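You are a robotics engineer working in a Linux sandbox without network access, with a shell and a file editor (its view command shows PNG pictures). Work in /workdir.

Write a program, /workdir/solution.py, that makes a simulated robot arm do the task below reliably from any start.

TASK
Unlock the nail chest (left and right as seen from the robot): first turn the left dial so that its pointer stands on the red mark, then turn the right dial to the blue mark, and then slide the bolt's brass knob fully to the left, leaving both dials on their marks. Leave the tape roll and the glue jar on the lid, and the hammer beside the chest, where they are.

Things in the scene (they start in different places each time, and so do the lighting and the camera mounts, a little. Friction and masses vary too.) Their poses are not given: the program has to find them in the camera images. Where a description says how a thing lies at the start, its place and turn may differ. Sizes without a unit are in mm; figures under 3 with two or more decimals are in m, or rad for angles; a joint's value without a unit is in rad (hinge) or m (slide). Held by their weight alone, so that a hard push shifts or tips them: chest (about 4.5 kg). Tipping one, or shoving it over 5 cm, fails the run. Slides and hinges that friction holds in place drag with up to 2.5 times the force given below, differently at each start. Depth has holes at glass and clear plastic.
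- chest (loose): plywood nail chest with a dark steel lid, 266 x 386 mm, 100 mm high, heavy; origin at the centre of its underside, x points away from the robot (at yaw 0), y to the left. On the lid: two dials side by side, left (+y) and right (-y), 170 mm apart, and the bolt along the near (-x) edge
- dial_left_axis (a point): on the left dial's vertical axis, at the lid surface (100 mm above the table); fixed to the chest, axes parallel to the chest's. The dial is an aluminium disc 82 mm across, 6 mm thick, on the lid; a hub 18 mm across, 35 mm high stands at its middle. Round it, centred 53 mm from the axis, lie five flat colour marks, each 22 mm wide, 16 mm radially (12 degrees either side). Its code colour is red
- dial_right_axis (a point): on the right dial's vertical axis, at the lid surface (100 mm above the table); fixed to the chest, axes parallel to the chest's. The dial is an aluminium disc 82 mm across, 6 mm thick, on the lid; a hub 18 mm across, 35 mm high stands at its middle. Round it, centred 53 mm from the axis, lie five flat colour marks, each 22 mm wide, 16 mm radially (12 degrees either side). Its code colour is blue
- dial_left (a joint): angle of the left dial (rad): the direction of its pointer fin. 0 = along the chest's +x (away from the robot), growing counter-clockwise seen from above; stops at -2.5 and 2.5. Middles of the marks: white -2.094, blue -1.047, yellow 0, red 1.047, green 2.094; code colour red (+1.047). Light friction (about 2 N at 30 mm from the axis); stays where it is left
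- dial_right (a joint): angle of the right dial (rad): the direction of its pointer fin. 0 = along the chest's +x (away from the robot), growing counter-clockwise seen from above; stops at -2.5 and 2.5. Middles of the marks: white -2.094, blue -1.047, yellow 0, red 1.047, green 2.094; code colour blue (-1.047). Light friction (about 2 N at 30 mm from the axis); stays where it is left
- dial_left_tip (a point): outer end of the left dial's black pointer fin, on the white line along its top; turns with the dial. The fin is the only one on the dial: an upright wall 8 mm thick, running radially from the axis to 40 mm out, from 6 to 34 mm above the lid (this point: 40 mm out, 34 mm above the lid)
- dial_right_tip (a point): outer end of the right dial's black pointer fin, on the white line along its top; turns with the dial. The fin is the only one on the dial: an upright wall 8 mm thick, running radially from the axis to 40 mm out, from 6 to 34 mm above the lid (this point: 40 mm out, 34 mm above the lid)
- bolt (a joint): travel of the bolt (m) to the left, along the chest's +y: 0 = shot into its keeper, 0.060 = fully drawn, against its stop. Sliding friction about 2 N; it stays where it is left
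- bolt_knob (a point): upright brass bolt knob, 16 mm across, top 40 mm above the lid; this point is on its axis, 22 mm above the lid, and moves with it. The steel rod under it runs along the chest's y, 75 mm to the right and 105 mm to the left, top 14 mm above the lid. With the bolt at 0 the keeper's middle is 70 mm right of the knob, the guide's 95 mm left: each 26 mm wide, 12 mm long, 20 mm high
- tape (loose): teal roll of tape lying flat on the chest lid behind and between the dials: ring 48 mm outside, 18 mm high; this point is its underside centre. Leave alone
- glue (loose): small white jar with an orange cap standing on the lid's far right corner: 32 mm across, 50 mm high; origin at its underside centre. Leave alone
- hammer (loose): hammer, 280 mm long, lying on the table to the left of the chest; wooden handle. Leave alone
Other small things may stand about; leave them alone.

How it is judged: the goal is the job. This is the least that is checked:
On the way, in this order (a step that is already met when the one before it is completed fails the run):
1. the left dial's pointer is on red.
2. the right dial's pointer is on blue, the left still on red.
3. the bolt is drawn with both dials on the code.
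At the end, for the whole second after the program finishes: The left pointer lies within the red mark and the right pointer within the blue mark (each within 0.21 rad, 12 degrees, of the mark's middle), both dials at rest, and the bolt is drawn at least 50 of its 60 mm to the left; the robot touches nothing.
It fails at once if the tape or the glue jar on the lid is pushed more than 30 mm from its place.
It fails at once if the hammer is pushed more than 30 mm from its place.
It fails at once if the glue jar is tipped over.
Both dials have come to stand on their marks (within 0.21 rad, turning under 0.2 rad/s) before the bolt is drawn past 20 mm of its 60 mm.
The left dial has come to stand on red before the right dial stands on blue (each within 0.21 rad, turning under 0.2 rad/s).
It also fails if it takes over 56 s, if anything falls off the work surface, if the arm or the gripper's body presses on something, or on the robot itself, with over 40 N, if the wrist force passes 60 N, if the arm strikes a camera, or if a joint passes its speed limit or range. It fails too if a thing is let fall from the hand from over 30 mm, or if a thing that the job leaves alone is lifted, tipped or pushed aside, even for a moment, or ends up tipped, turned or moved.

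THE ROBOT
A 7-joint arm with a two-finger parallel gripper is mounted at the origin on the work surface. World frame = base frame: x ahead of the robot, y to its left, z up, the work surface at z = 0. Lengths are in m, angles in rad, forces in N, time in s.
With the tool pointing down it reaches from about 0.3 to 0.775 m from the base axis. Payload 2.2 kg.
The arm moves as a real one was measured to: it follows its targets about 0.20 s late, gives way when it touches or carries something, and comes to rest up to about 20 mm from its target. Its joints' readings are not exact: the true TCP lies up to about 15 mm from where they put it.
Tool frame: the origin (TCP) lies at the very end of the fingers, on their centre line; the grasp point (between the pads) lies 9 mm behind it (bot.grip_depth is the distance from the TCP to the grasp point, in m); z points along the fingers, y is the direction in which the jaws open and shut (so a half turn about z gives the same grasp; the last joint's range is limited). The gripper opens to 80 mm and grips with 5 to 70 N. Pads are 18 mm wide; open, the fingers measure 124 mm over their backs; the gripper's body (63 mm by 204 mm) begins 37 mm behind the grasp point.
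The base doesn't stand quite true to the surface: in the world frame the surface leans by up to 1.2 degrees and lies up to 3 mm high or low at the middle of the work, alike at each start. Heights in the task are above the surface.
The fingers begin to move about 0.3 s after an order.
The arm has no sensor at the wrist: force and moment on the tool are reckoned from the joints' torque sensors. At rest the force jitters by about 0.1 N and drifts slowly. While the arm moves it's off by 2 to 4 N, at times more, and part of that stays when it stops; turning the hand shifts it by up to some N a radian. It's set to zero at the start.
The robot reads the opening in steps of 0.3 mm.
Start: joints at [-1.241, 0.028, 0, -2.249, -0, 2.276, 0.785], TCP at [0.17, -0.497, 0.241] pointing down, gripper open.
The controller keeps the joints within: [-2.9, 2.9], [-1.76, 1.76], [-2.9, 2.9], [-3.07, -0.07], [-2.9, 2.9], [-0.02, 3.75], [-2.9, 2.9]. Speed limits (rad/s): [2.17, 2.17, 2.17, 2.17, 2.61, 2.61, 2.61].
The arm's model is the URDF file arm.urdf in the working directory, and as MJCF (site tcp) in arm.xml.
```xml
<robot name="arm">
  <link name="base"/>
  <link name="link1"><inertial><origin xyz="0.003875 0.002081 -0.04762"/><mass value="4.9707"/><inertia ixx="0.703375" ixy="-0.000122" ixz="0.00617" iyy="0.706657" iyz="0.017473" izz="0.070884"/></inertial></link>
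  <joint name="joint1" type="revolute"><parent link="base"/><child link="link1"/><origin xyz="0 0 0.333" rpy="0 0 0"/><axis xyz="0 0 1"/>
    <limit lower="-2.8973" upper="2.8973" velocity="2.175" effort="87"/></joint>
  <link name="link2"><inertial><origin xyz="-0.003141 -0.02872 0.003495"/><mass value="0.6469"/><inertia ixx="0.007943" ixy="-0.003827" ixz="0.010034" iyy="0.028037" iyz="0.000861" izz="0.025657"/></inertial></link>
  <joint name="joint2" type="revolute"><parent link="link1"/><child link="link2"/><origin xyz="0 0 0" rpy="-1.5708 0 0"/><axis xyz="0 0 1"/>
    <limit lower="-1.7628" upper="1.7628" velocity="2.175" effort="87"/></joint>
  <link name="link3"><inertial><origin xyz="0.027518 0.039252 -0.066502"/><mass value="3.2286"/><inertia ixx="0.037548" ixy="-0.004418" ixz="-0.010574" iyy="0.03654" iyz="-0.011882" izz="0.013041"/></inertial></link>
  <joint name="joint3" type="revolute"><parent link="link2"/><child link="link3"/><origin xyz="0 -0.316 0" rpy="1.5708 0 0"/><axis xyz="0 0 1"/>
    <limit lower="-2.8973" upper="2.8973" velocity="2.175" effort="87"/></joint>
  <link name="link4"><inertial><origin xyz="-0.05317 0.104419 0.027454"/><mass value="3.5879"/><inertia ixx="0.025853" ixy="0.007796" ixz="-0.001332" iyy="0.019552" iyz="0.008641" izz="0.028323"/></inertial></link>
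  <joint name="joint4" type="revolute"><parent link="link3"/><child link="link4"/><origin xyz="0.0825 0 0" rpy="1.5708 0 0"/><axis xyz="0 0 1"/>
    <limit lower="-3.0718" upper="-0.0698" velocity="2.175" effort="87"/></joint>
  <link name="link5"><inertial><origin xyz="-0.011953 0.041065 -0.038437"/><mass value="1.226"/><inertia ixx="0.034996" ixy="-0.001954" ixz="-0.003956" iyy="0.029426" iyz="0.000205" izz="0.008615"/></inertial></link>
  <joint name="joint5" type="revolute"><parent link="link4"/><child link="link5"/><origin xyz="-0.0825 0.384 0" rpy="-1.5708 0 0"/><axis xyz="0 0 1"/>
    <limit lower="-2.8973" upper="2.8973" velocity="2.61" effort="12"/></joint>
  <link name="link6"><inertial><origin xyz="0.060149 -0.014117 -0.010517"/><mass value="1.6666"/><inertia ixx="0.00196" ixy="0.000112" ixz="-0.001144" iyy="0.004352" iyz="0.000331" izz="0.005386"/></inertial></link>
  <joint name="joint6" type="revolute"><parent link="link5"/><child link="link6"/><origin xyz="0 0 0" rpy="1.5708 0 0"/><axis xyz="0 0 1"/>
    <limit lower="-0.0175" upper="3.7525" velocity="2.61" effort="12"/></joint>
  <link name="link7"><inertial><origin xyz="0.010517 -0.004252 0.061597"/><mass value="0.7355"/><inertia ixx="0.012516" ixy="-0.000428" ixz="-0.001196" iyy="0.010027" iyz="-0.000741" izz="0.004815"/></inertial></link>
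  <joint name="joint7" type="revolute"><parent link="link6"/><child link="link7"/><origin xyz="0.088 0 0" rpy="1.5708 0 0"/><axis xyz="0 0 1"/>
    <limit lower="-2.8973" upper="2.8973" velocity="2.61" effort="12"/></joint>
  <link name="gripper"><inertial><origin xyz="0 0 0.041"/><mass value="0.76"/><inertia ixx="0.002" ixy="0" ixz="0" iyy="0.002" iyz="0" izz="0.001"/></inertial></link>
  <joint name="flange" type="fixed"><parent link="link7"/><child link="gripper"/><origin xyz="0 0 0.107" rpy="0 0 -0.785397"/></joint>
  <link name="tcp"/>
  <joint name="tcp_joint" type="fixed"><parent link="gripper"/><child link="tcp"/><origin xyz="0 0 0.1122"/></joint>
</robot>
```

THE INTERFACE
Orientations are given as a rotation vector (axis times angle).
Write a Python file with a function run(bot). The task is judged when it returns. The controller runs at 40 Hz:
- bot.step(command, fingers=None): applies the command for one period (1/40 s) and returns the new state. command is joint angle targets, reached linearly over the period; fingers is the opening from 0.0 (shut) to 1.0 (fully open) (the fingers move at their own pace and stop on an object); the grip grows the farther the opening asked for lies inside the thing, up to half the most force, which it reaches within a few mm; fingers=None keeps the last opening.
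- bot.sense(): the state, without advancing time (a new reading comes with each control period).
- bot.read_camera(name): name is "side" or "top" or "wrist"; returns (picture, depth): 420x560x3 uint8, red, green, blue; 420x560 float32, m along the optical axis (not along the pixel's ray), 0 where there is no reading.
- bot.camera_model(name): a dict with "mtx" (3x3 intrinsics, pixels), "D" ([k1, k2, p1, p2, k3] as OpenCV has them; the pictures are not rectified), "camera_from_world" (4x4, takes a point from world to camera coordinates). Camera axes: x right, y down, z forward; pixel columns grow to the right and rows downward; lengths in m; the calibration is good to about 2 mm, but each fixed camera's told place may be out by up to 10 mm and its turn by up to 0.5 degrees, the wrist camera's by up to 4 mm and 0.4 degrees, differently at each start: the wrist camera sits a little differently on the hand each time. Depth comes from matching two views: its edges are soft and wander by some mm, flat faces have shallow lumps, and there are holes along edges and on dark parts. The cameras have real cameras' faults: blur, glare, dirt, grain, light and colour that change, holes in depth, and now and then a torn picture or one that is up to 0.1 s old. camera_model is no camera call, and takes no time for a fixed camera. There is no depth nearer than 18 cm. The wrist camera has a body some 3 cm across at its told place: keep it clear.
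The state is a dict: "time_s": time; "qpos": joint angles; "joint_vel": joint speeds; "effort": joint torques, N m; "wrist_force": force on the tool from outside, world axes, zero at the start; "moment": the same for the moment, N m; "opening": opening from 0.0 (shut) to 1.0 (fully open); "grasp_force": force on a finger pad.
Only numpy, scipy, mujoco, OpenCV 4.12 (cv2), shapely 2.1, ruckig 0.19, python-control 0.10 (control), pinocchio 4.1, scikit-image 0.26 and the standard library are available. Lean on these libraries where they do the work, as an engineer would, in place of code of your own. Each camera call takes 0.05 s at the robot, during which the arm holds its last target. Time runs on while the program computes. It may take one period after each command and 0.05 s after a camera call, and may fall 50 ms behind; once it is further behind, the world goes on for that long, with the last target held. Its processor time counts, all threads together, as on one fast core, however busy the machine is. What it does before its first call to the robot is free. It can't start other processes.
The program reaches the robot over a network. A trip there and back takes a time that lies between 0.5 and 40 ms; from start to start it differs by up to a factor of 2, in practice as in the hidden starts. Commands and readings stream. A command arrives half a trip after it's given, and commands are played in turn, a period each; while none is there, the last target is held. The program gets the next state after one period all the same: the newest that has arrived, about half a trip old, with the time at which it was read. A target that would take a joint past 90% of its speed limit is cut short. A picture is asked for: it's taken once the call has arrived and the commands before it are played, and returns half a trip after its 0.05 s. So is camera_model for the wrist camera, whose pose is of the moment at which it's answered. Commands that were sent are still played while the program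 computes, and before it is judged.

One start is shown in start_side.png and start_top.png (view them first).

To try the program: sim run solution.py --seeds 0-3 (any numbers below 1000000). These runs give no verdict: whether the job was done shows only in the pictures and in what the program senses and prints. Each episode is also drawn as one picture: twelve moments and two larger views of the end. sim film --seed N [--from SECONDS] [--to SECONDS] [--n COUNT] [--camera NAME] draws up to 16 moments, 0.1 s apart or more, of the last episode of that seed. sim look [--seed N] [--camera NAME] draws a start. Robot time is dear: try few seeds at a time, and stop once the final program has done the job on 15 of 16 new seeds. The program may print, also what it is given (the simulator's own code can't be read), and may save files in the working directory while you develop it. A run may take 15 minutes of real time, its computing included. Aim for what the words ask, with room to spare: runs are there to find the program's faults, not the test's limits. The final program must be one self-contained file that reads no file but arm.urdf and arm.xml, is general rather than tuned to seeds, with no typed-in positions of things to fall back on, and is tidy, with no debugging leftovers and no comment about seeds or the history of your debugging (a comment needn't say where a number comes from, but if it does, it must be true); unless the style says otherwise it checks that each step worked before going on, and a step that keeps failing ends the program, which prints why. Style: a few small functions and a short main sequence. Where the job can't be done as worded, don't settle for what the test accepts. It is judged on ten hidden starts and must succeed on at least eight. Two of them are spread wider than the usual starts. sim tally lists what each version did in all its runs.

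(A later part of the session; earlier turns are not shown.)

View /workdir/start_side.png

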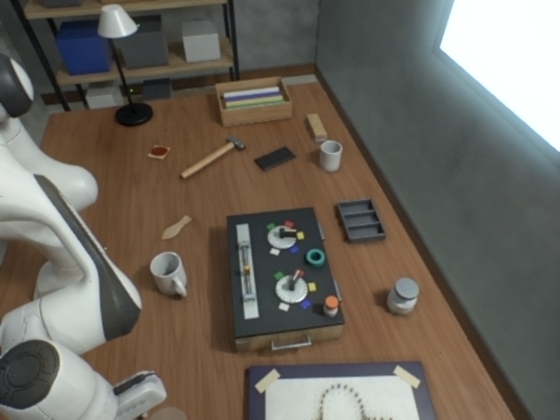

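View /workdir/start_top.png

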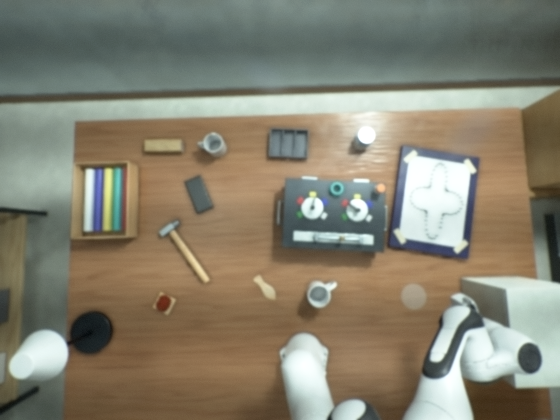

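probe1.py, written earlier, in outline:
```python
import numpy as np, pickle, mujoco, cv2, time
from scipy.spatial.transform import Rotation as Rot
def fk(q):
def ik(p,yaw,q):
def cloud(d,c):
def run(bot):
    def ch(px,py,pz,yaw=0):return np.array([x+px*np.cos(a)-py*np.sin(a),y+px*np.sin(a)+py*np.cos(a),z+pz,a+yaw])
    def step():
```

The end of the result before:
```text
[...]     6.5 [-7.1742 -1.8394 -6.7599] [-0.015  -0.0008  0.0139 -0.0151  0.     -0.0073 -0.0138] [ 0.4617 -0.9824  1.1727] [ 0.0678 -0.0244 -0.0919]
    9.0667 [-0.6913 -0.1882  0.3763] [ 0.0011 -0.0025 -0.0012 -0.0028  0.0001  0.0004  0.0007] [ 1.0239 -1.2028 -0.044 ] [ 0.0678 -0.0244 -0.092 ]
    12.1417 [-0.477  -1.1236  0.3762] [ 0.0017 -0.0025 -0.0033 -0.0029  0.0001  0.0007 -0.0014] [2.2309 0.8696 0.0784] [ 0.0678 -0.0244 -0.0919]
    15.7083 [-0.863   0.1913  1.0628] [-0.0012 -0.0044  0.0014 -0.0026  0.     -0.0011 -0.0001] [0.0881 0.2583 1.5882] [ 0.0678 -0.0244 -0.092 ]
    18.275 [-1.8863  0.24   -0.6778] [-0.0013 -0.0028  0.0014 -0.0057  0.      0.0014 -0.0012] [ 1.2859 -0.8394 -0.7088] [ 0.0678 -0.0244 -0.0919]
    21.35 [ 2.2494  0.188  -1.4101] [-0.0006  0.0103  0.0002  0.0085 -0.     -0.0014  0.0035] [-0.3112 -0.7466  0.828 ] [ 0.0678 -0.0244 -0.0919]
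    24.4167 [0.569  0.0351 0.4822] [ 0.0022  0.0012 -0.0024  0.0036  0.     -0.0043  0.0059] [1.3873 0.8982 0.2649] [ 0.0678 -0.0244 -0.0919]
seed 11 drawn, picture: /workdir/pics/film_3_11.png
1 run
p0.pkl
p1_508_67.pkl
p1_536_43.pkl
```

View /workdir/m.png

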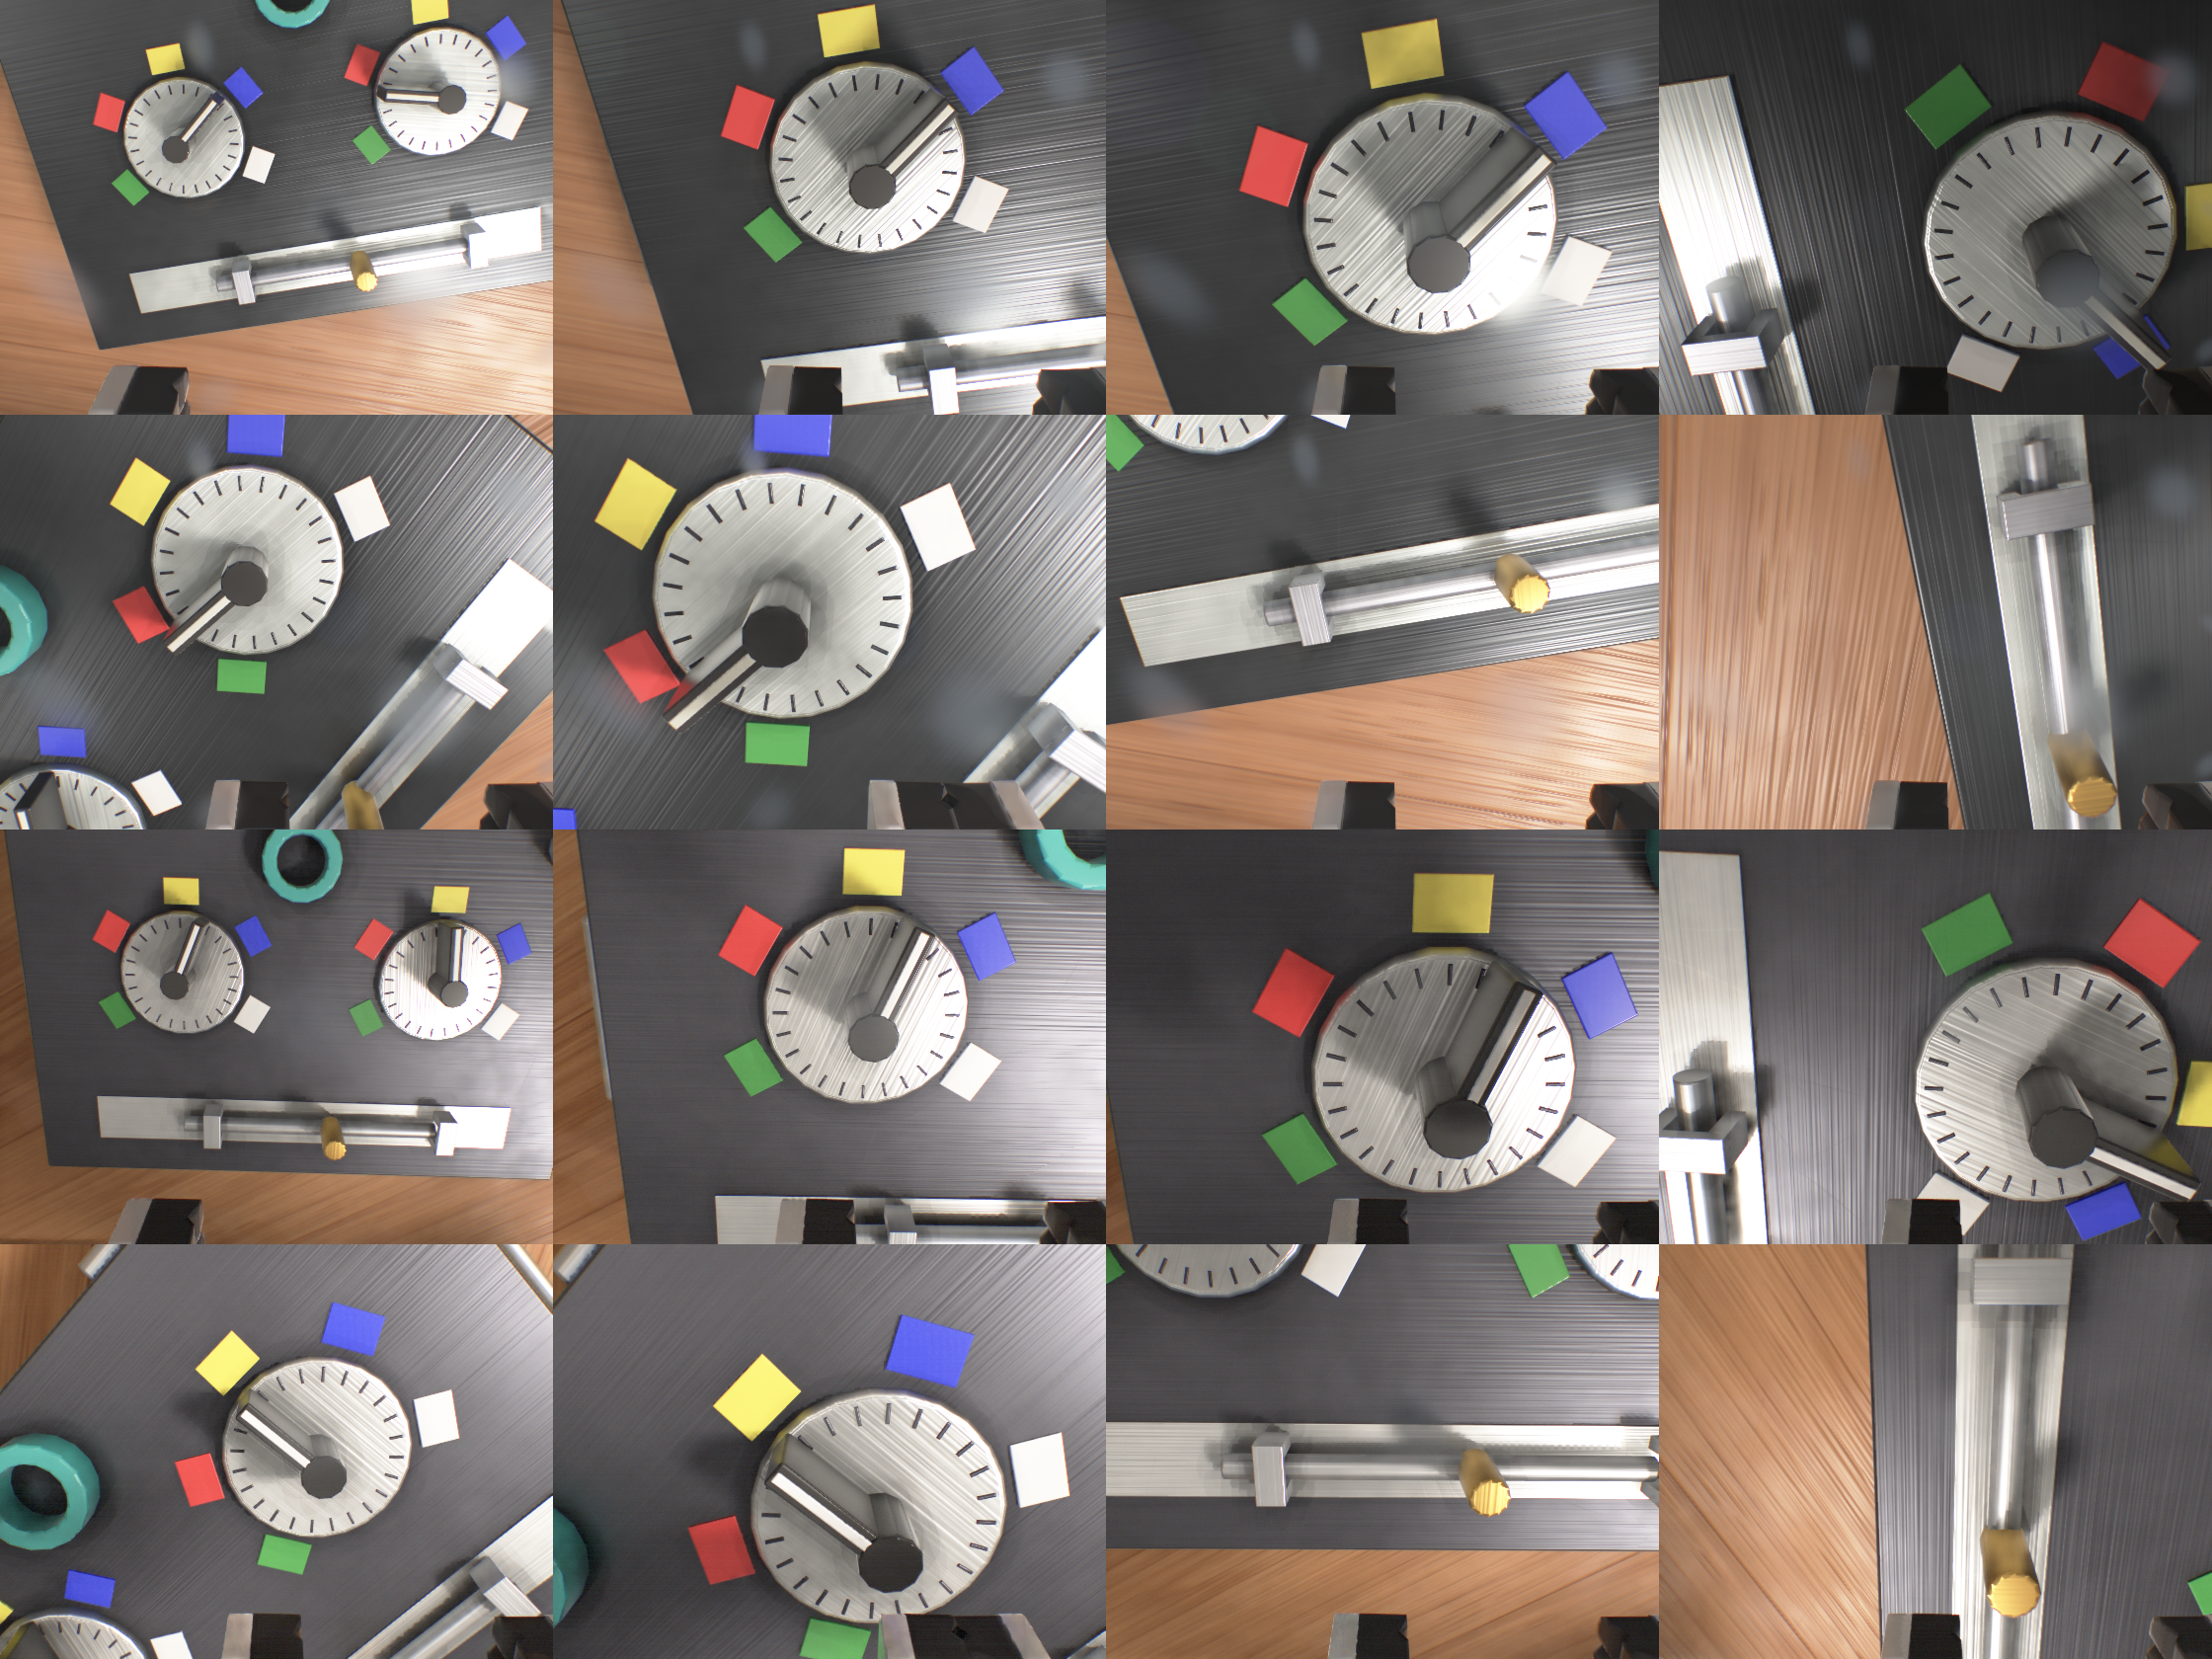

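```bash
cd /workdir; cat > v1.py <<'E'
import pickle,glob,cv2,numpy as np
from probe1 import *
out=[]
for f in sorted(glob.glob('data/p1*')):
    o=pickle.load(open(f,'rb'));r=[o['top'][0][...,::-1]]
    for im,d,c in [o['top'],o['shots'][0][:3],o['shots'][1][:3]]:
        W=cloud(d,c);z=cv2.applyColorMap(np.clip((W[...,2]+.02)/.2*255,0,255).astype(np.uint8),cv2.COLORMAP_JET);z[d==0]=0;r.append(z)
    out.append(np.hstack(r))
cv2.imwrite('m.png',np.vstack(out))
try:
    import matplotlib;print('mpl')
except Exception as e: print(e)
E
python3 v1.py
cat > plot.py <<'E'
import cv2,numpy as np
def plot(t,rows,fn='p.png',W=1800,H=170):
    out=[]
    for name,ys in rows:
        ys=np.atleast_2d(np.array(ys));lo,hi=min(ys.min(),0),max(ys.max(),1e-6);im=np.full((H,W,3),255,np.uint8)
        X=lambda t_:(t_-t[0])/(t[-1]-t[0])*(W-1);Y=lambda y:H-5-(y-lo)/(hi-lo)*(H-10)
        for s in range(int(t[0])+1,int(t[-1])+1):cv2.line(im,(int(X(s)),0),(int(X(s)),H),(225,)*3);cv2.putText(im,str(s),(int(X(s)),H-4),0,.35,(90,)*3)
        cv2.line(im,(0,int(Y(0))),(W,int(Y(0))),(150,)*3);im[-1]=0
        for y,c in zip(ys,[(0,0,220),(0,150,0),(220,0,0),(0,0,0)]):cv2.polylines(im,[np.c_[X(t),Y(y)].astype(np.int32)],False,c,1,cv2.LINE_AA)
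        cv2.putText(im,f'{name} [{lo:.3f},{hi:.3f}]',(5,15),0,.5,(0,0,0));out.append(im)
    cv2.imwrite(fn,np.vstack(out))
E
python3 -c "
import pickle,numpy as np
from plot import plot
L=pickle.load(open('data/p1_536_43.pkl','rb'))['log']
t=np.array([l[2]['time_s'] for l in L]);r=np.array([l[0] for l in L]);c=np.array([l[1] for l in L]);q=np.array([l[2]['qpos'] for l in L]);v=np.array([l[2]['joint_vel'] for l in L])
rows=[]
for j in range(7):
    m=abs(v[:,j])>.03
    a=np.gradient(v[:,j])*40
    if m.sum()>5:
        k=np.linalg.lstsq(np.c_[v[m,j],np.sign(v[m,j]),a[m],np.ones(m.sum())],(c-q)[m,j],rcond=None)[0];print(j,k)
    rows.append((f'j{j+1} cmd-q-kv, refdelayed-q, v/20',[np.clip((c-q)[:,j]-k[0]*v[:,j],-.06,.06),np.clip((np.vstack([r[:1]]*8+[r[:-8]])-q)[:,j],-.06,.06),np.clip(v[:,j]/20,-.06,.06)]))
plot(t,rows)"
```

View /workdir/m.png

View /workdir/p.png

```text
mpl
0 [ 1.79213797e-01  1.33250764e-02  1.43710973e-02 -5.99885203e-05]
1 [ 0.23173274  0.01522564  0.03022452 -0.01606433]
3 [0.27207656 0.01379924 0.02254442 0.00785263]
5 [ 0.19756783  0.01700186  0.01351245 -0.00384541]
6 [ 0.2039326   0.01436815  0.01365841 -0.00297669]
```

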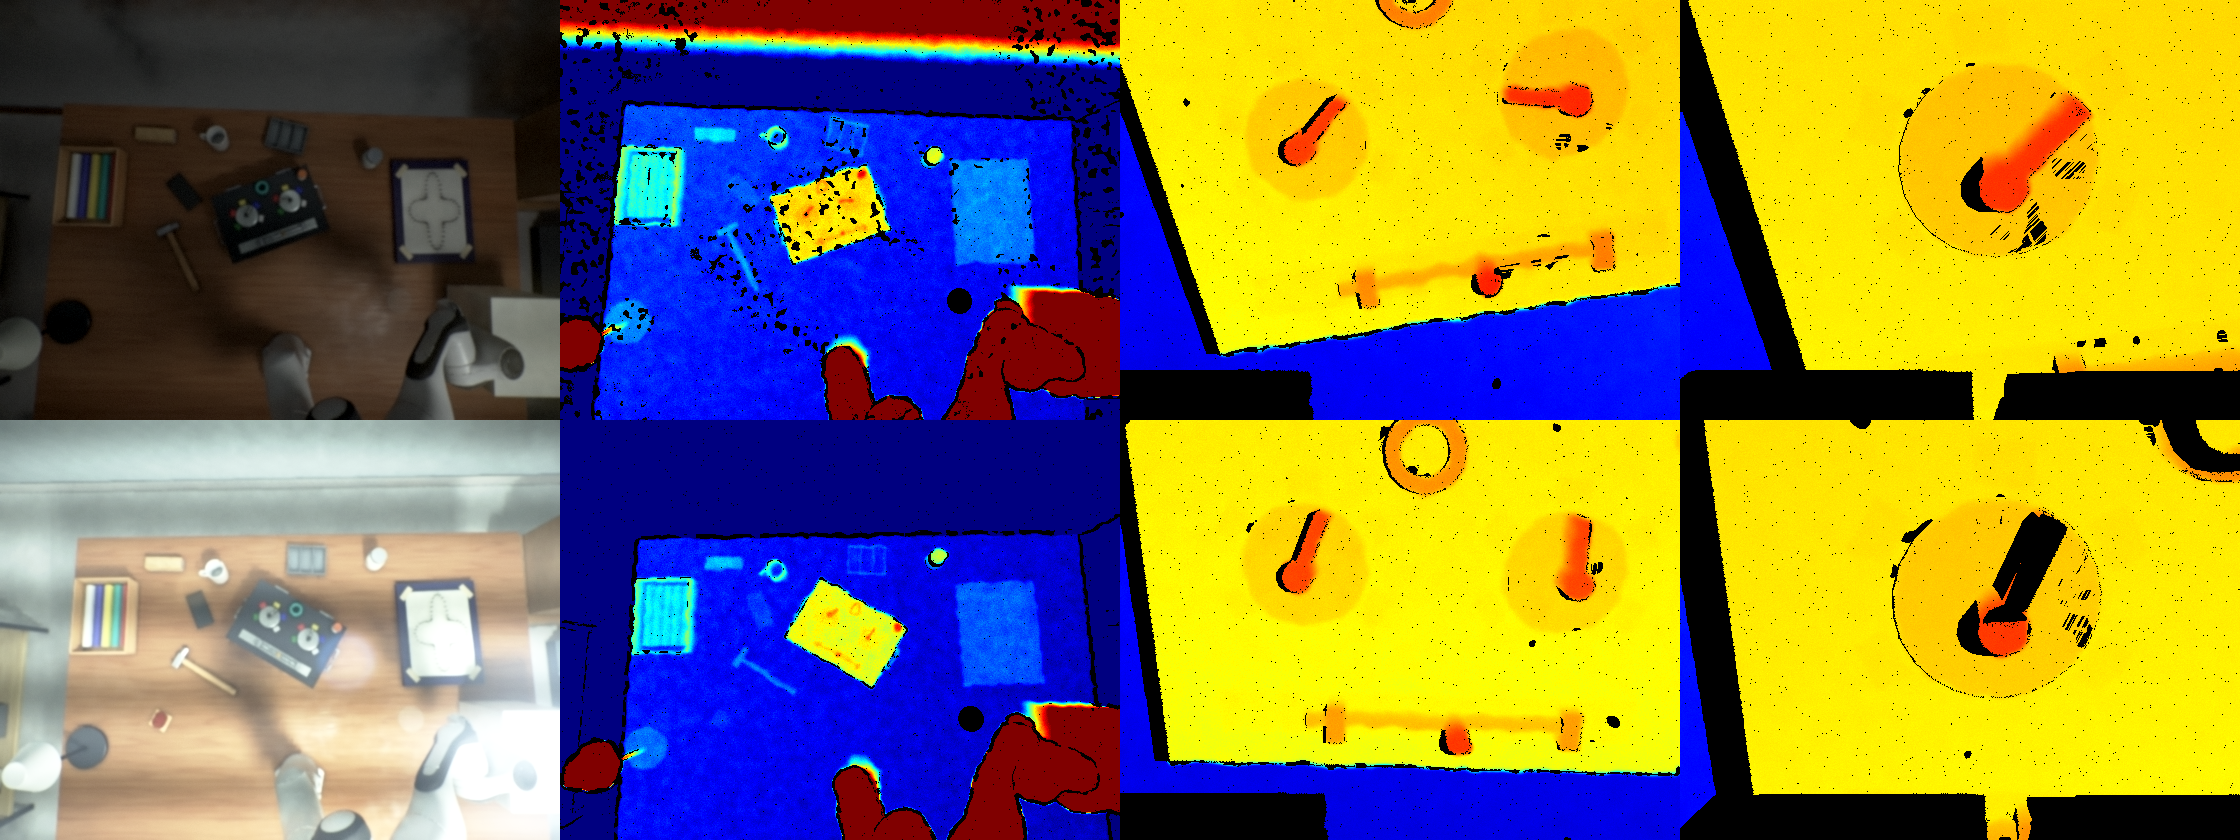

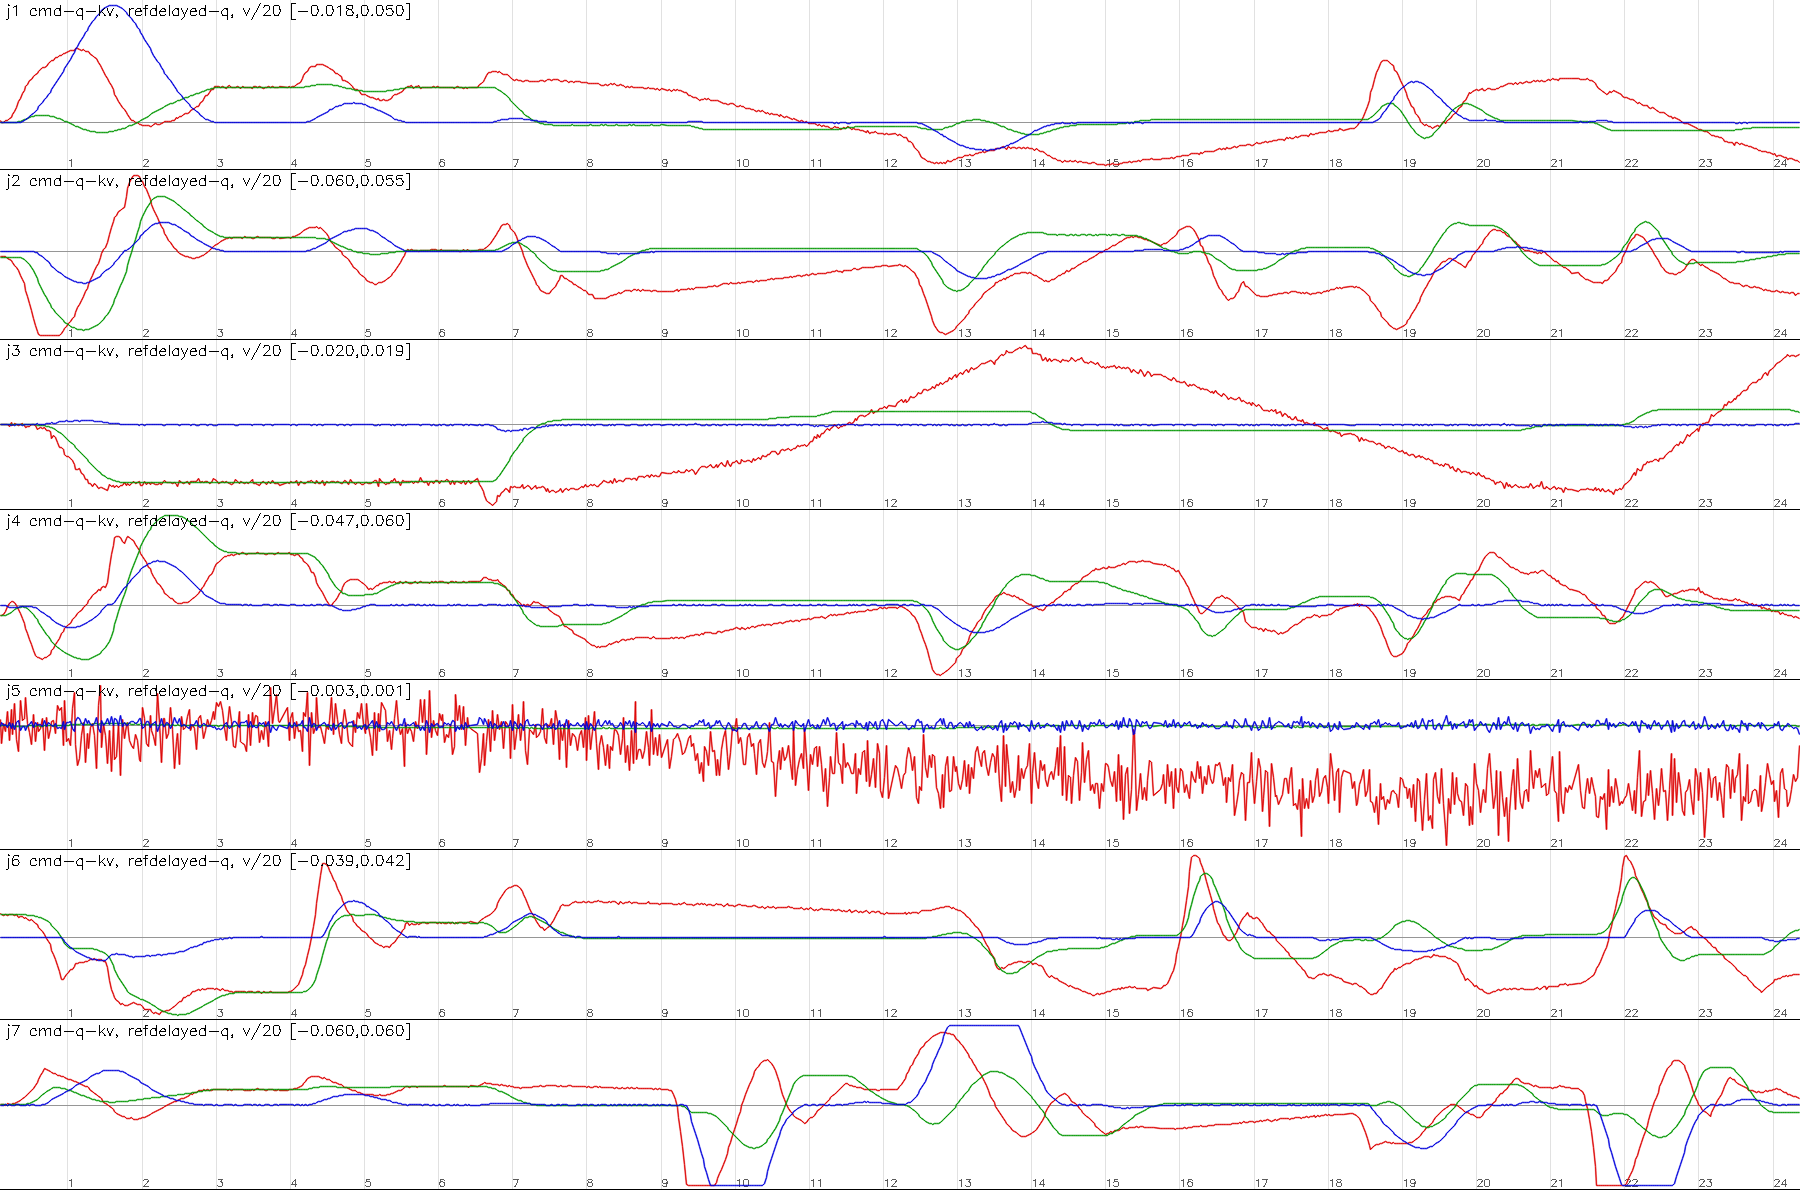

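```bash
cd /workdir; cat > solution.py <<'E'
"""Unlock the nail chest: left dial to red, right dial to blue, then draw the bolt.

The top camera finds the chest roughly and the wrist camera measures it. Each dial is
gripped by its hub, jaws parallel to the fin, and turned with the last joint.
The "lid frame" has the chest's axes and lies on the lid, midway between the dials.
"""
from collections import namedtuple

import cv2
import mujoco
import numpy as np
from scipy.spatial.transform import Rotation

# The chest (m, rad).
Dial = namedtuple("Dial", "name y code")
Mark = namedtuple("Mark", "angle hue")  # hue in degrees
MARKS = {"blue": Mark(-1.047, 235), "yellow": Mark(0.0, 55),
         "red": Mark(1.047, 0), "green": Mark(2.094, 120)}
DIALS = (Dial("left", 0.085, "red"), Dial("right", -0.085, "blue"))
LID_SIZE, LID_HEIGHT = (0.266, 0.386), 0.100
MARK_RADIUS, MARK_AREA = 0.053, 0.022 * 0.016
FIN_TOP, HUB_WIDTH = 0.034, 0.018
KNOB_TOP, KNOB_WIDTH = 0.040, 0.016
GUIDE_TOP, KNOB_TO_GUIDE, BOLT_TRAVEL = 0.020, 0.095, 0.060

# The plan. Heights are the fingertips' above the lid.
SURVEY_HEIGHT, HOVER_HEIGHT = 0.29, 0.14
HUB_GRIP_HEIGHT, KNOB_GRIP_HEIGHT = 0.018, 0.024
DIAL_TOLERANCE, BOLT_TOLERANCE = 0.07, 0.004
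APPROACH_GAP = 0.040
FORCE_LIMIT = 20.0

# The robot.
RATE = 40
MAX_GAP = 0.080
WRIST_RANGE = 2.78
JOINT_SPEED = np.array([1.2, 1.0, 1.0, 1.0, 1.4, 1.4, 1.9])
DEAD_BAND = np.array([0.012, 0.011, 0.011, 0.012, 0.014, 0.015, 0.012])  # from joint friction
MODEL = mujoco.MjModel.from_xml_path("arm.xml")
DATA = mujoco.MjData(MODEL)


class Failure(Exception):
    """A step did not work."""


# ---------------------------------------------------------------- geometry

def pose(x=0.0, y=0.0, z=0.0, yaw=0.0):
    c, s = np.cos(yaw), np.sin(yaw)
    return np.array([[c, -s, 0, x], [s, c, 0, y], [0, 0, 1, z], [0, 0, 0, 1.0]])


def apply(frame, points):
    return points @ frame[:3, :3].T + frame[:3, 3]


def tool_pose(q):
    DATA.qpos[:] = q
    mujoco.mj_kinematics(MODEL, DATA)
    frame = pose(*DATA.site("tcp").xpos)
    frame[:3, :3] = DATA.site("tcp").xmat.reshape(3, 3)
    return frame


def joints_for(lid, x, y, z, yaw=0.0):
    """Joint angles that point the tool down at the lid, at a place and yaw in the lid frame."""
    goal = lid @ pose(x, y, z) @ np.diag([1.0, -1.0, -1.0, 1.0])
    q = np.array([0.0, 0.2, 0.0, -2.0, 0.0, 2.2, 0.785])
    free, jacobian = [0, 1, 3, 4, 5, 6], np.zeros((6, 7))
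    for _ in range(40):
        now = tool_pose(q)
        error = np.r_[goal[:3, 3] - now[:3, 3],
                      Rotation.from_matrix(goal[:3, :3] @ now[:3, :3].T).as_rotvec()]
        if np.abs(error).max() < 1e-5:
            q[6] -= yaw
            return q
        mujoco.mj_comPos(MODEL, DATA)
        mujoco.mj_jacSite(MODEL, DATA, jacobian[:3], jacobian[3:], MODEL.site("tcp").id)
        q[free] += np.clip(np.linalg.solve(jacobian[:, free], error), -0.3, 0.3)
    raise Failure("the chest is out of reach")


# ---------------------------------------------------------------- motion

class Arm:
    """Smooth joint moves that make up for the arm's friction and sag."""

    def __init__(self, bot):
        self.bot = bot
        self.state = bot.sense()
        self.target = np.array(self.state["qpos"])
        self.sag = np.zeros(7)
        self.gap = APPROACH_GAP
        self.camera_shift = np.zeros(3)  # true less told place of the wrist camera, tool axes

    def step(self):
        push = DEAD_BAND * np.clip((self.target - self.state["qpos"]) / 0.004, -1, 1)
        self.state = self.bot.step(self.target + self.sag + push, self.gap / MAX_GAP)

    def wait(self, seconds):
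        for _ in range(round(seconds * RATE)):
            self.step()

    def relax(self):
        """Stop pushing: make the present pose the target."""
        self.target = np.array(self.state["qpos"])

    def move(self, goal, seconds):
        """Minimum-jerk move of at least this duration. False if something was in the way."""
        start, force = self.target, np.array(self.state["wrist_force"])
        seconds = max(seconds, 1.875 * np.max(np.abs(goal - start) / JOINT_SPEED))
        for u in np.r_[np.linspace(0, 1, round(seconds * RATE))[1:], np.ones(8)]:
            self.target = start + (goal - start) * u**3 * (10 - 15 * u + 6 * u**2)
            self.step()
            if np.linalg.norm(self.state["wrist_force"] - force) > FORCE_LIMIT:
                self.relax()
                return False
        return True

    def settle(self, tolerance):
        """Learn the sag until the tool rests this close to its target, for 1.5 s at most."""
        goal, quiet = tool_pose(self.target)[:3, 3], 0
        for _ in range(round(1.5 * RATE)):
            q, speed = self.state["qpos"], np.abs(self.state["joint_vel"])
            near = np.linalg.norm(tool_pose(q)[:3, 3] - goal) < tolerance
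            quiet = quiet + 1 if near and speed.max() < 0.015 else 0
            if quiet == 4:
                return
            if not near:
                self.sag += 4.0 / RATE * np.clip(self.target - q, -0.01, 0.01) * (speed < 0.04)
            self.step()

    def travel(self, goal, seconds=1.0):
        """Move through free space and come to rest."""
        if not self.move(goal, seconds):
            raise Failure("the hand met something on its way")
        self.settle(0.004)

    def grip(self, goal, width):
        """Come down round an upright peg and shut the jaws. True if they hold it."""
        if not self.move(goal, 1.3):
            return False
        self.settle(0.0015)
        self.gap = width - 0.008
        self.wait(0.8)
        self.relax()
        return abs(self.state["opening"] * MAX_GAP - width) < 0.003

    def release(self, width):
        self.relax()
        self.wait(0.1)
        self.gap = width + 0.014
        self.wait(0.6)
        if self.state["opening"] * MAX_GAP < width + 0.004:
            raise Failure("the jaws did not open")


# ---------------------------------------------------------------- vision

class View:
    """One picture with its depth and camera pose."""

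    def __init__(self, bot, camera, shift=(0.0, 0.0, 0.0)):
        self.picture, self.depth = bot.read_camera(camera)
        model = bot.camera_model(camera)
        self.lens = np.array(model["mtx"]), np.array(model["D"])
        self.pose = pose(*shift) @ np.linalg.inv(model["camera_from_world"])

    def rays(self, pixels):
        flat = cv2.undistortPoints(pixels.reshape(-1, 1, 2).astype(float), *self.lens)
        return np.c_[flat[:, 0], np.ones(len(flat))]

    def cloud(self, frame, stride):
        """The depth readings as points in a frame."""
        rows, cols = stride * np.array(np.nonzero(self.depth[::stride, ::stride]))
        if len(rows) < 100:
            raise Failure("the camera gives no depth")
        points = self.rays(np.c_[cols, rows]) * self.depth[rows, cols, None]
        return apply(np.linalg.inv(frame) @ self.pose, points)

    def on_plane(self, frame, pixels):
        """Where the pixels' rays meet a frame's xy plane."""
        camera = np.linalg.inv(frame) @ self.pose
        rays = self.rays(pixels) @ camera[:3, :3].T
        return camera[:2, 3] - rays[:, :2] * camera[2, 3] / rays[:, 2:]

    def pixels(self, frame, points):
        seen = apply(np.linalg.inv(self.pose) @ frame, points)
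        return cv2.projectPoints(seen, np.zeros(3), np.zeros(3), *self.lens)[0][:, 0]


def find_chest(view):
    """Rough lid frame: the lid-sized rectangle that best fits the heights seen from above."""
    cell, size = 0.01, 140
    corner = np.array([0.0, -cell * size / 2])
    points = view.cloud(pose(*corner), 1)
    raised = np.abs(points[:, 2] - LID_HEIGHT - 0.01) < 0.045
    votes, counts = (np.histogram2d(*points[:, :2].T, size, [[0, cell * size]] * 2, weights=w)[0]
                     for w in (2.0 * raised - 1, None))
    votes /= np.maximum(counts, 1)
    offsets = cell * np.moveaxis(np.mgrid[-28:29, -28:29], 0, -1)
    fits = []
    for yaw in np.radians(np.arange(-87, 90, 3)):
        beyond = np.max(np.abs(offsets @ pose(yaw=yaw)[:2, :2]) - np.divide(LID_SIZE, 2), axis=-1)
        kernel = np.clip(-beyond / cell, -1, 1) * (beyond < 0.03)
        _, score, _, (col, row) = cv2.minMaxLoc(cv2.filter2D(votes, -1, kernel / np.abs(kernel).sum()))
        fits.append((score, row, col, yaw))
    score, row, col, yaw = max(fits)
    if score < 0.4:
        raise Failure("the chest is not to be seen")
    return pose(*(corner + cell * np.array([row + 0.5, col + 0.5])), LID_HEIGHT, yaw)


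def level(view, lid):
    """Lay the lid frame into the lid's plane as the depth shows it."""
    points = view.cloud(lid, 5)
    points = points[np.abs(points[:, 2]) < 0.04]
    for dial in DIALS:
        points = points[np.hypot(points[:, 0], points[:, 1] - dial.y) > MARK_RADIUS]
    if len(points) < 300:
        raise Failure("the lid is not under the wrist camera")
    basis = np.c_[points[:, :2], np.ones(len(points))]
    plane = np.array([0, 0, np.median(points[:, 2])])
    for band in (0.008, 0.004, 0.002, 0.0015):
        on_lid = np.abs(basis @ plane - points[:, 2]) < band
        plane = np.linalg.lstsq(basis[on_lid], points[on_lid, 2], rcond=None)[0]
    lean = pose(z=plane[2])
    lean[:3, :3] = Rotation.from_rotvec([plane[1], -plane[0], 0]).as_matrix()
    return lid @ lean


def find_marks(view, lid):
    """Rows of (where a colour mark belongs, where it is seen), each as x + iy in the lid frame."""
    smooth = cv2.blur(view.picture, (3, 3)).astype(np.float32)
    hue, saturation, value = cv2.split(cv2.cvtColor(smooth, cv2.COLOR_RGB2HSV))
    best = {}
    for mark in MARKS.values():
        places = [1j * dial.y + MARK_RADIUS * np.exp(1j * mark.angle) for dial in DIALS]
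        tinted = (np.abs(np.abs(hue - mark.hue) - 180) > 155) & (saturation * value > 15)
        for vivid in (0.12, 0.25, 0.4):
            mask = (tinted & (saturation > vivid)).astype(np.uint8)
            for outline in cv2.findContours(mask, cv2.RETR_LIST, cv2.CHAIN_APPROX_SIMPLE)[0]:
                if cv2.contourArea(outline) < 200:
                    continue
                shape = cv2.moments(1000 * view.on_plane(lid, outline).astype(np.float32))
                seen = complex(shape["m10"], shape["m01"]) / shape["m00"] / 1000
                misfit = abs(shape["m00"] / 1e6 / MARK_AREA - 1)
                for place in places:
                    if abs(seen - place) < 0.06 and misfit < best.get(place, (0.2,))[0]:
                        best[place] = misfit, seen
    return np.array([(place, seen) for place, (_, seen) in best.items()])


def find_lid(view, lid):
    """Refine the lid frame from a wrist view: plane from depth, place and yaw from the marks."""
    lid = level(view, lid)
    pairs = find_marks(view, lid)
    while len(pairs) >= 2:
        places, seen = pairs.T
        yaw = np.angle(np.vdot(places - places.mean(), seen - seen.mean()))
        shifts = seen - places * np.exp(1j * yaw)
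        shift = shifts.mean()
        errors = np.abs(shifts - shift)
        if errors.max() < 0.002 and abs(yaw) < 0.3:
            return lid @ pose(shift.real, shift.imag, yaw=yaw)
        pairs = np.delete(pairs, errors.argmax(), axis=0)
    raise Failure("the colour marks are not to be seen")


def find_pointer(view, lid, dial):
    """A dial's angle: the direction of the white line between the black edges of the fin's top."""
    square = 0.04 * np.float32([[1, 1], [1, -1], [-1, -1], [-1, 1]])
    corners = view.pixels(lid @ pose(0, dial.y, FIN_TOP), np.c_[square, np.zeros(4)])
    to_picture = cv2.getPerspectiveTransform(square, np.float32(corners))
    angles, across = np.arange(-2.65, 2.65, 0.01), 0.0005 * np.arange(-11, 12)
    strip = np.linspace(0.012, 0.037, 16) + 1j * across[:, None]
    samples = np.exp(1j * angles)[:, None] * strip.ravel()
    where = cv2.perspectiveTransform(np.dstack([samples.real, samples.imag]), to_picture)
    grey = np.log(cv2.cvtColor(view.picture, cv2.COLOR_RGB2GRAY).astype(np.float32) + 20)
    strips = cv2.remap(grey, np.float32(where), None, cv2.INTER_LINEAR,
                       borderMode=cv2.BORDER_REPLICATE).reshape(len(angles), *strip.shape)
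    line = (strips[:, 4:-8] + strips[:, 6:-6] + strips[:, 8:-4]) / 3
    edges = np.maximum(strips[:, :-12], strips[:, 12:])
    contrast = (line - edges).mean(axis=2).max(axis=1)
    if contrast.max() < 0.2:
        raise Failure(f"the {dial.name} pointer is not to be seen")
    peak = np.abs(angles - angles[contrast.argmax()]) < 0.2
    return np.average(angles, weights=peak * np.maximum(contrast - 0.8 * contrast.max(), 0))


def densest(points, radius, name):
    """Middle (x, y) of the densest cluster among the points."""
    if len(points) < 10:
        raise Failure(f"the bolt's {name} is not to be seen")
    flat = points[::1 + len(points) // 600, :2]
    middle = flat[(np.linalg.norm(flat - flat[:, None], axis=2) < radius).sum(axis=1).argmax()]
    for _ in range(3):
        middle = flat[np.linalg.norm(flat - middle, axis=1) < 1.5 * radius].mean(axis=0)
    return middle


def find_bolt(view, lid):
    """The knob's (x, y) in the lid frame and, from the guide's place, its travel yet to go."""
    points = view.cloud(lid, 2)
    x, y, z = points.T
    near_edge = (x < -MARK_RADIUS) & (x > -0.15) & (np.abs(y) < 0.1)
    knob = densest(points[near_edge & (np.abs(z - KNOB_TOP) < 0.005)], KNOB_WIDTH / 2, "knob")
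    ahead = (np.abs(x - knob[0]) < 0.016) & (y > knob[1] + 0.02) & (y < knob[1] + 0.11)
    guide = densest(points[ahead & (np.abs(z - GUIDE_TOP) < 0.003)], 0.013, "guide")
    return knob, guide[1] - knob[1] - (KNOB_TO_GUIDE - BOLT_TRAVEL)


def look(arm, camera, measure):
    """Take pictures until one can be measured."""
    for _ in range(5):
        shift = tool_pose(arm.state["qpos"])[:3, :3] @ arm.camera_shift * (camera == "wrist")
        try:
            return measure(View(arm.bot, camera, shift))
        except Failure as failure:
            reason = failure
            arm.wait(0.1)
    raise reason


def inspect(arm, lid, find, *what):
    """The refined lid frame and what `find` makes of the same wrist picture."""
    def measure(view):
        refined = find_lid(view, lid)
        return refined, find(view, refined, *what)
    return look(arm, "wrist", measure)


# ---------------------------------------------------------------- the job

def survey(arm, lid):
    """Look over the whole lid: its frame, both dials' angles, and the bolt."""
    def find_all(view, frame):
        return [find_pointer(view, frame, dial) for dial in DIALS], find_bolt(view, frame)
    arm.travel(joints_for(lid, 0.0, -0.02, SURVEY_HEIGHT))
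    lid, (angles, bolt) = inspect(arm, lid, find_all)
    return lid, angles, bolt


def plan_turn(lid, dial, angle):
    """Hand yaws to grip at and to turn to, getting as near the code as the wrist's range allows."""
    middle = joints_for(lid, 0, dial.y, HUB_GRIP_HEIGHT)[6]
    plans = []
    for flip in (0, np.pi, -np.pi):
        start, wanted = angle + flip, MARKS[dial.code].angle + flip
        end = np.clip(wanted, middle - WRIST_RANGE, middle + WRIST_RANGE)
        if abs(start - middle) < WRIST_RANGE:
            plans.append((abs(wanted - end), abs(start) + abs(end), start, end))
    return min(plans)[2:]


def calibrate_camera(arm, lid, dial, angle):
    """Find the wrist camera's mounting error from how a dial seems to move as the hand turns."""
    grip_yaw = plan_turn(lid, dial, angle)[0]
    axes, hands = [], []
    for yaw in (grip_yaw - np.copysign(np.pi / 2, grip_yaw), grip_yaw):
        goal = joints_for(lid, 0, dial.y, HOVER_HEIGHT, yaw)
        goal[6] = np.clip(goal[6], -WRIST_RANGE, WRIST_RANGE)
        arm.travel(goal)
        seen, _ = inspect(arm, lid, find_pointer, dial)
        axes.append(apply(seen, np.array([0, dial.y, 0]))[:2])
        hands.append(tool_pose(arm.state["qpos"])[:2, :2])
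    arm.camera_shift[:2] = np.linalg.solve(hands[0] - hands[1], axes[1] - axes[0])
    if np.linalg.norm(arm.camera_shift) > 0.012:
        raise Failure("two views of the dial disagree")


def set_dial(arm, lid, dial, angle):
    """Turn a dial until its pointer is seen on the code mark."""
    arm.travel(joints_for(lid, 0, dial.y, HOVER_HEIGHT, plan_turn(lid, dial, angle)[0]))
    lid, angle = inspect(arm, lid, find_pointer, dial)
    for _ in range(4):
        start, end = plan_turn(lid, dial, angle)
        above = joints_for(lid, 0, dial.y, HOVER_HEIGHT, start)
        arm.gap = APPROACH_GAP
        if abs(above[6] - arm.target[6]) > 0.2:
            arm.travel(above, 0.5)
        if arm.grip(joints_for(lid, 0, dial.y, HUB_GRIP_HEIGHT, start), HUB_WIDTH):
            arm.move(arm.target - np.eye(7)[6] * (end - start), 0.6 + 0.8 * abs(end - start))
            arm.wait(0.2)
        arm.release(HUB_WIDTH)
        above[6] = arm.target[6]
        arm.travel(above)
        lid, angle = inspect(arm, lid, find_pointer, dial)
        error = angle - MARKS[dial.code].angle
        print(f"{dial.name} pointer {error:+.3f} rad from the middle of {dial.code}")
        if abs(error) < DIAL_TOLERANCE:
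            return lid
    raise Failure(f"the {dial.name} dial will not come to {dial.code}")


def draw_bolt(arm, lid, knob, to_go):
    """Slide the knob to the left until it is seen at its stop."""
    arm.travel(joints_for(lid, *knob, HOVER_HEIGHT))
    knob, to_go = look(arm, "wrist", lambda view: find_bolt(view, level(view, lid)))
    for _ in range(3):
        lid = look(arm, "wrist", lambda view: level(view, lid))
        arm.gap = APPROACH_GAP
        if arm.grip(joints_for(lid, *knob, KNOB_GRIP_HEIGHT), KNOB_WIDTH):
            x, y, z = (np.linalg.inv(lid) @ tool_pose(arm.target))[:3, 3]
            arm.move(joints_for(lid, x, y + to_go + 0.006, z), 2.0)
            arm.wait(0.3)
        arm.release(KNOB_WIDTH)
        x, y, _ = (np.linalg.inv(lid) @ tool_pose(arm.target))[:3, 3]
        arm.travel(joints_for(lid, x, y, HOVER_HEIGHT))
        knob, to_go = look(arm, "wrist", lambda view: find_bolt(view, level(view, lid)))
        print(f"bolt {1000 * to_go:.1f} mm from its stop")
        if to_go < BOLT_TOLERANCE:
            return
    raise Failure("the bolt will not come to its stop")


def run(bot):
    arm = Arm(bot)
    try:
        lid = look(arm, "top", find_chest)
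        lid, angles, bolt = survey(arm, lid)
        calibrate_camera(arm, lid, DIALS[0], angles[0])
        for dial, angle in zip(DIALS, angles):
            lid = set_dial(arm, lid, dial, angle)
        draw_bolt(arm, lid, *bolt)
        print(survey(arm, lid)[1:])
    except Failure as failure:
        print(f"Stopped: {failure}.")
E
cat > off.py <<'E'
import pickle,glob,time,numpy as np
import solution as S
np.set_printoptions(precision=4,suppress=True,linewidth=160)
class B:
    def __init__(s,x):s.x=x
    def read_camera(s,n):return s.x[:2]
    def camera_model(s,n):return s.x[2]
def d(l):return np.r_[l[:3,3],np.arctan2(l[1,0],l[0,0]),l[:2,2]]
if __name__=='__main__':
  for f in sorted(glob.glob('data/p1*')):
    o=pickle.load(open(f,'rb'));t=time.process_time();lid=S.find_chest(S.View(B(o['top']),''));print(d(lid),time.process_time()-t)
    for i,ds in ((0,(0,1)),(1,(0,)),(4,(1,))):
        t=time.process_time();v=S.View(B(o['shots'][i]),'');lid=S.find_lid(v,lid);p=S.find_marks(v,lid);a,b=(p-p.mean(0)).T
        print(i,d(lid),len(p),'scale',abs(np.vdot(a,b)/np.vdot(a,a)),abs(p[:,0]-p[:,1]).max(),[S.find_pointer(v,lid,S.DIALS[k]) for k in ds],time.process_time()-t)
        if i==0:print(S.find_bolt(v,lid))
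    v=S.View(B(o['shots'][6]),'')
    try:print(S.find_bolt(v,S.level(v,lid)))
    except Exception as e:print(e)
E
python3 off.py
```

```text
[0.535  0.075  0.1    0.3665 0.     0.    ] 0.4410549140000001
0 [ 0.5534  0.0794  0.1109  0.3644 -0.0236  0.0112] 8 scale 0.9985192736003967 0.0015449609861350258 [np.float64(-0.8880677872537893), np.float64(1.331612503242249)] 0.06483788700000015
(array([-0.1055, -0.0188]), np.float64(0.04794108411454319))
1 [ 0.5537  0.0848  0.1119  0.3722 -0.0242  0.0055] 4 scale 1.0017490869775816 0.0002121565292899819 [np.float64(-0.8886165367556105)] 0.05294811799999999
4 [ 0.5535  0.0844  0.1088  0.3718 -0.0192  0.0085] 5 scale 0.996709262373231 0.0007124020778518669 [np.float64(1.333938167659911)] 0.042666365999999956
(array([-0.1074, -0.0188]), np.float64(0.0485851092467709))
[ 0.535   0.045   0.1    -0.5236  0.      0.    ] 0.42559199400000014
0 [ 0.5586  0.0287  0.1069 -0.5341 -0.0197  0.0125] 8 scale 1.0047628505090722 0.0007438672414547912 [np.float64(-0.37840026850295755), np.float64(0.07818161259844271)] 0.07843329399999988
(array([-0.1061, -0.0184]), np.float64(0.04855780573156468))
1 [ 0.5595  0.0338  0.1085 -0.5288 -0.023   0.0072] 4 scale 1.0061216298639366 0.00036077646886102085 [np.float64(-0.3775220198672846)] 0.05787158700000017
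4 [ 0.56    0.0362  0.1052 -0.5267 -0.015   0.0056] 5 scale 1.0037187623216817 0.00036450352864971327 [np.float64(0.08981501197899362)] 0.053729707000000015
(array([-0.1064, -0.0197]), np.float64(0.048060101537274524))
```

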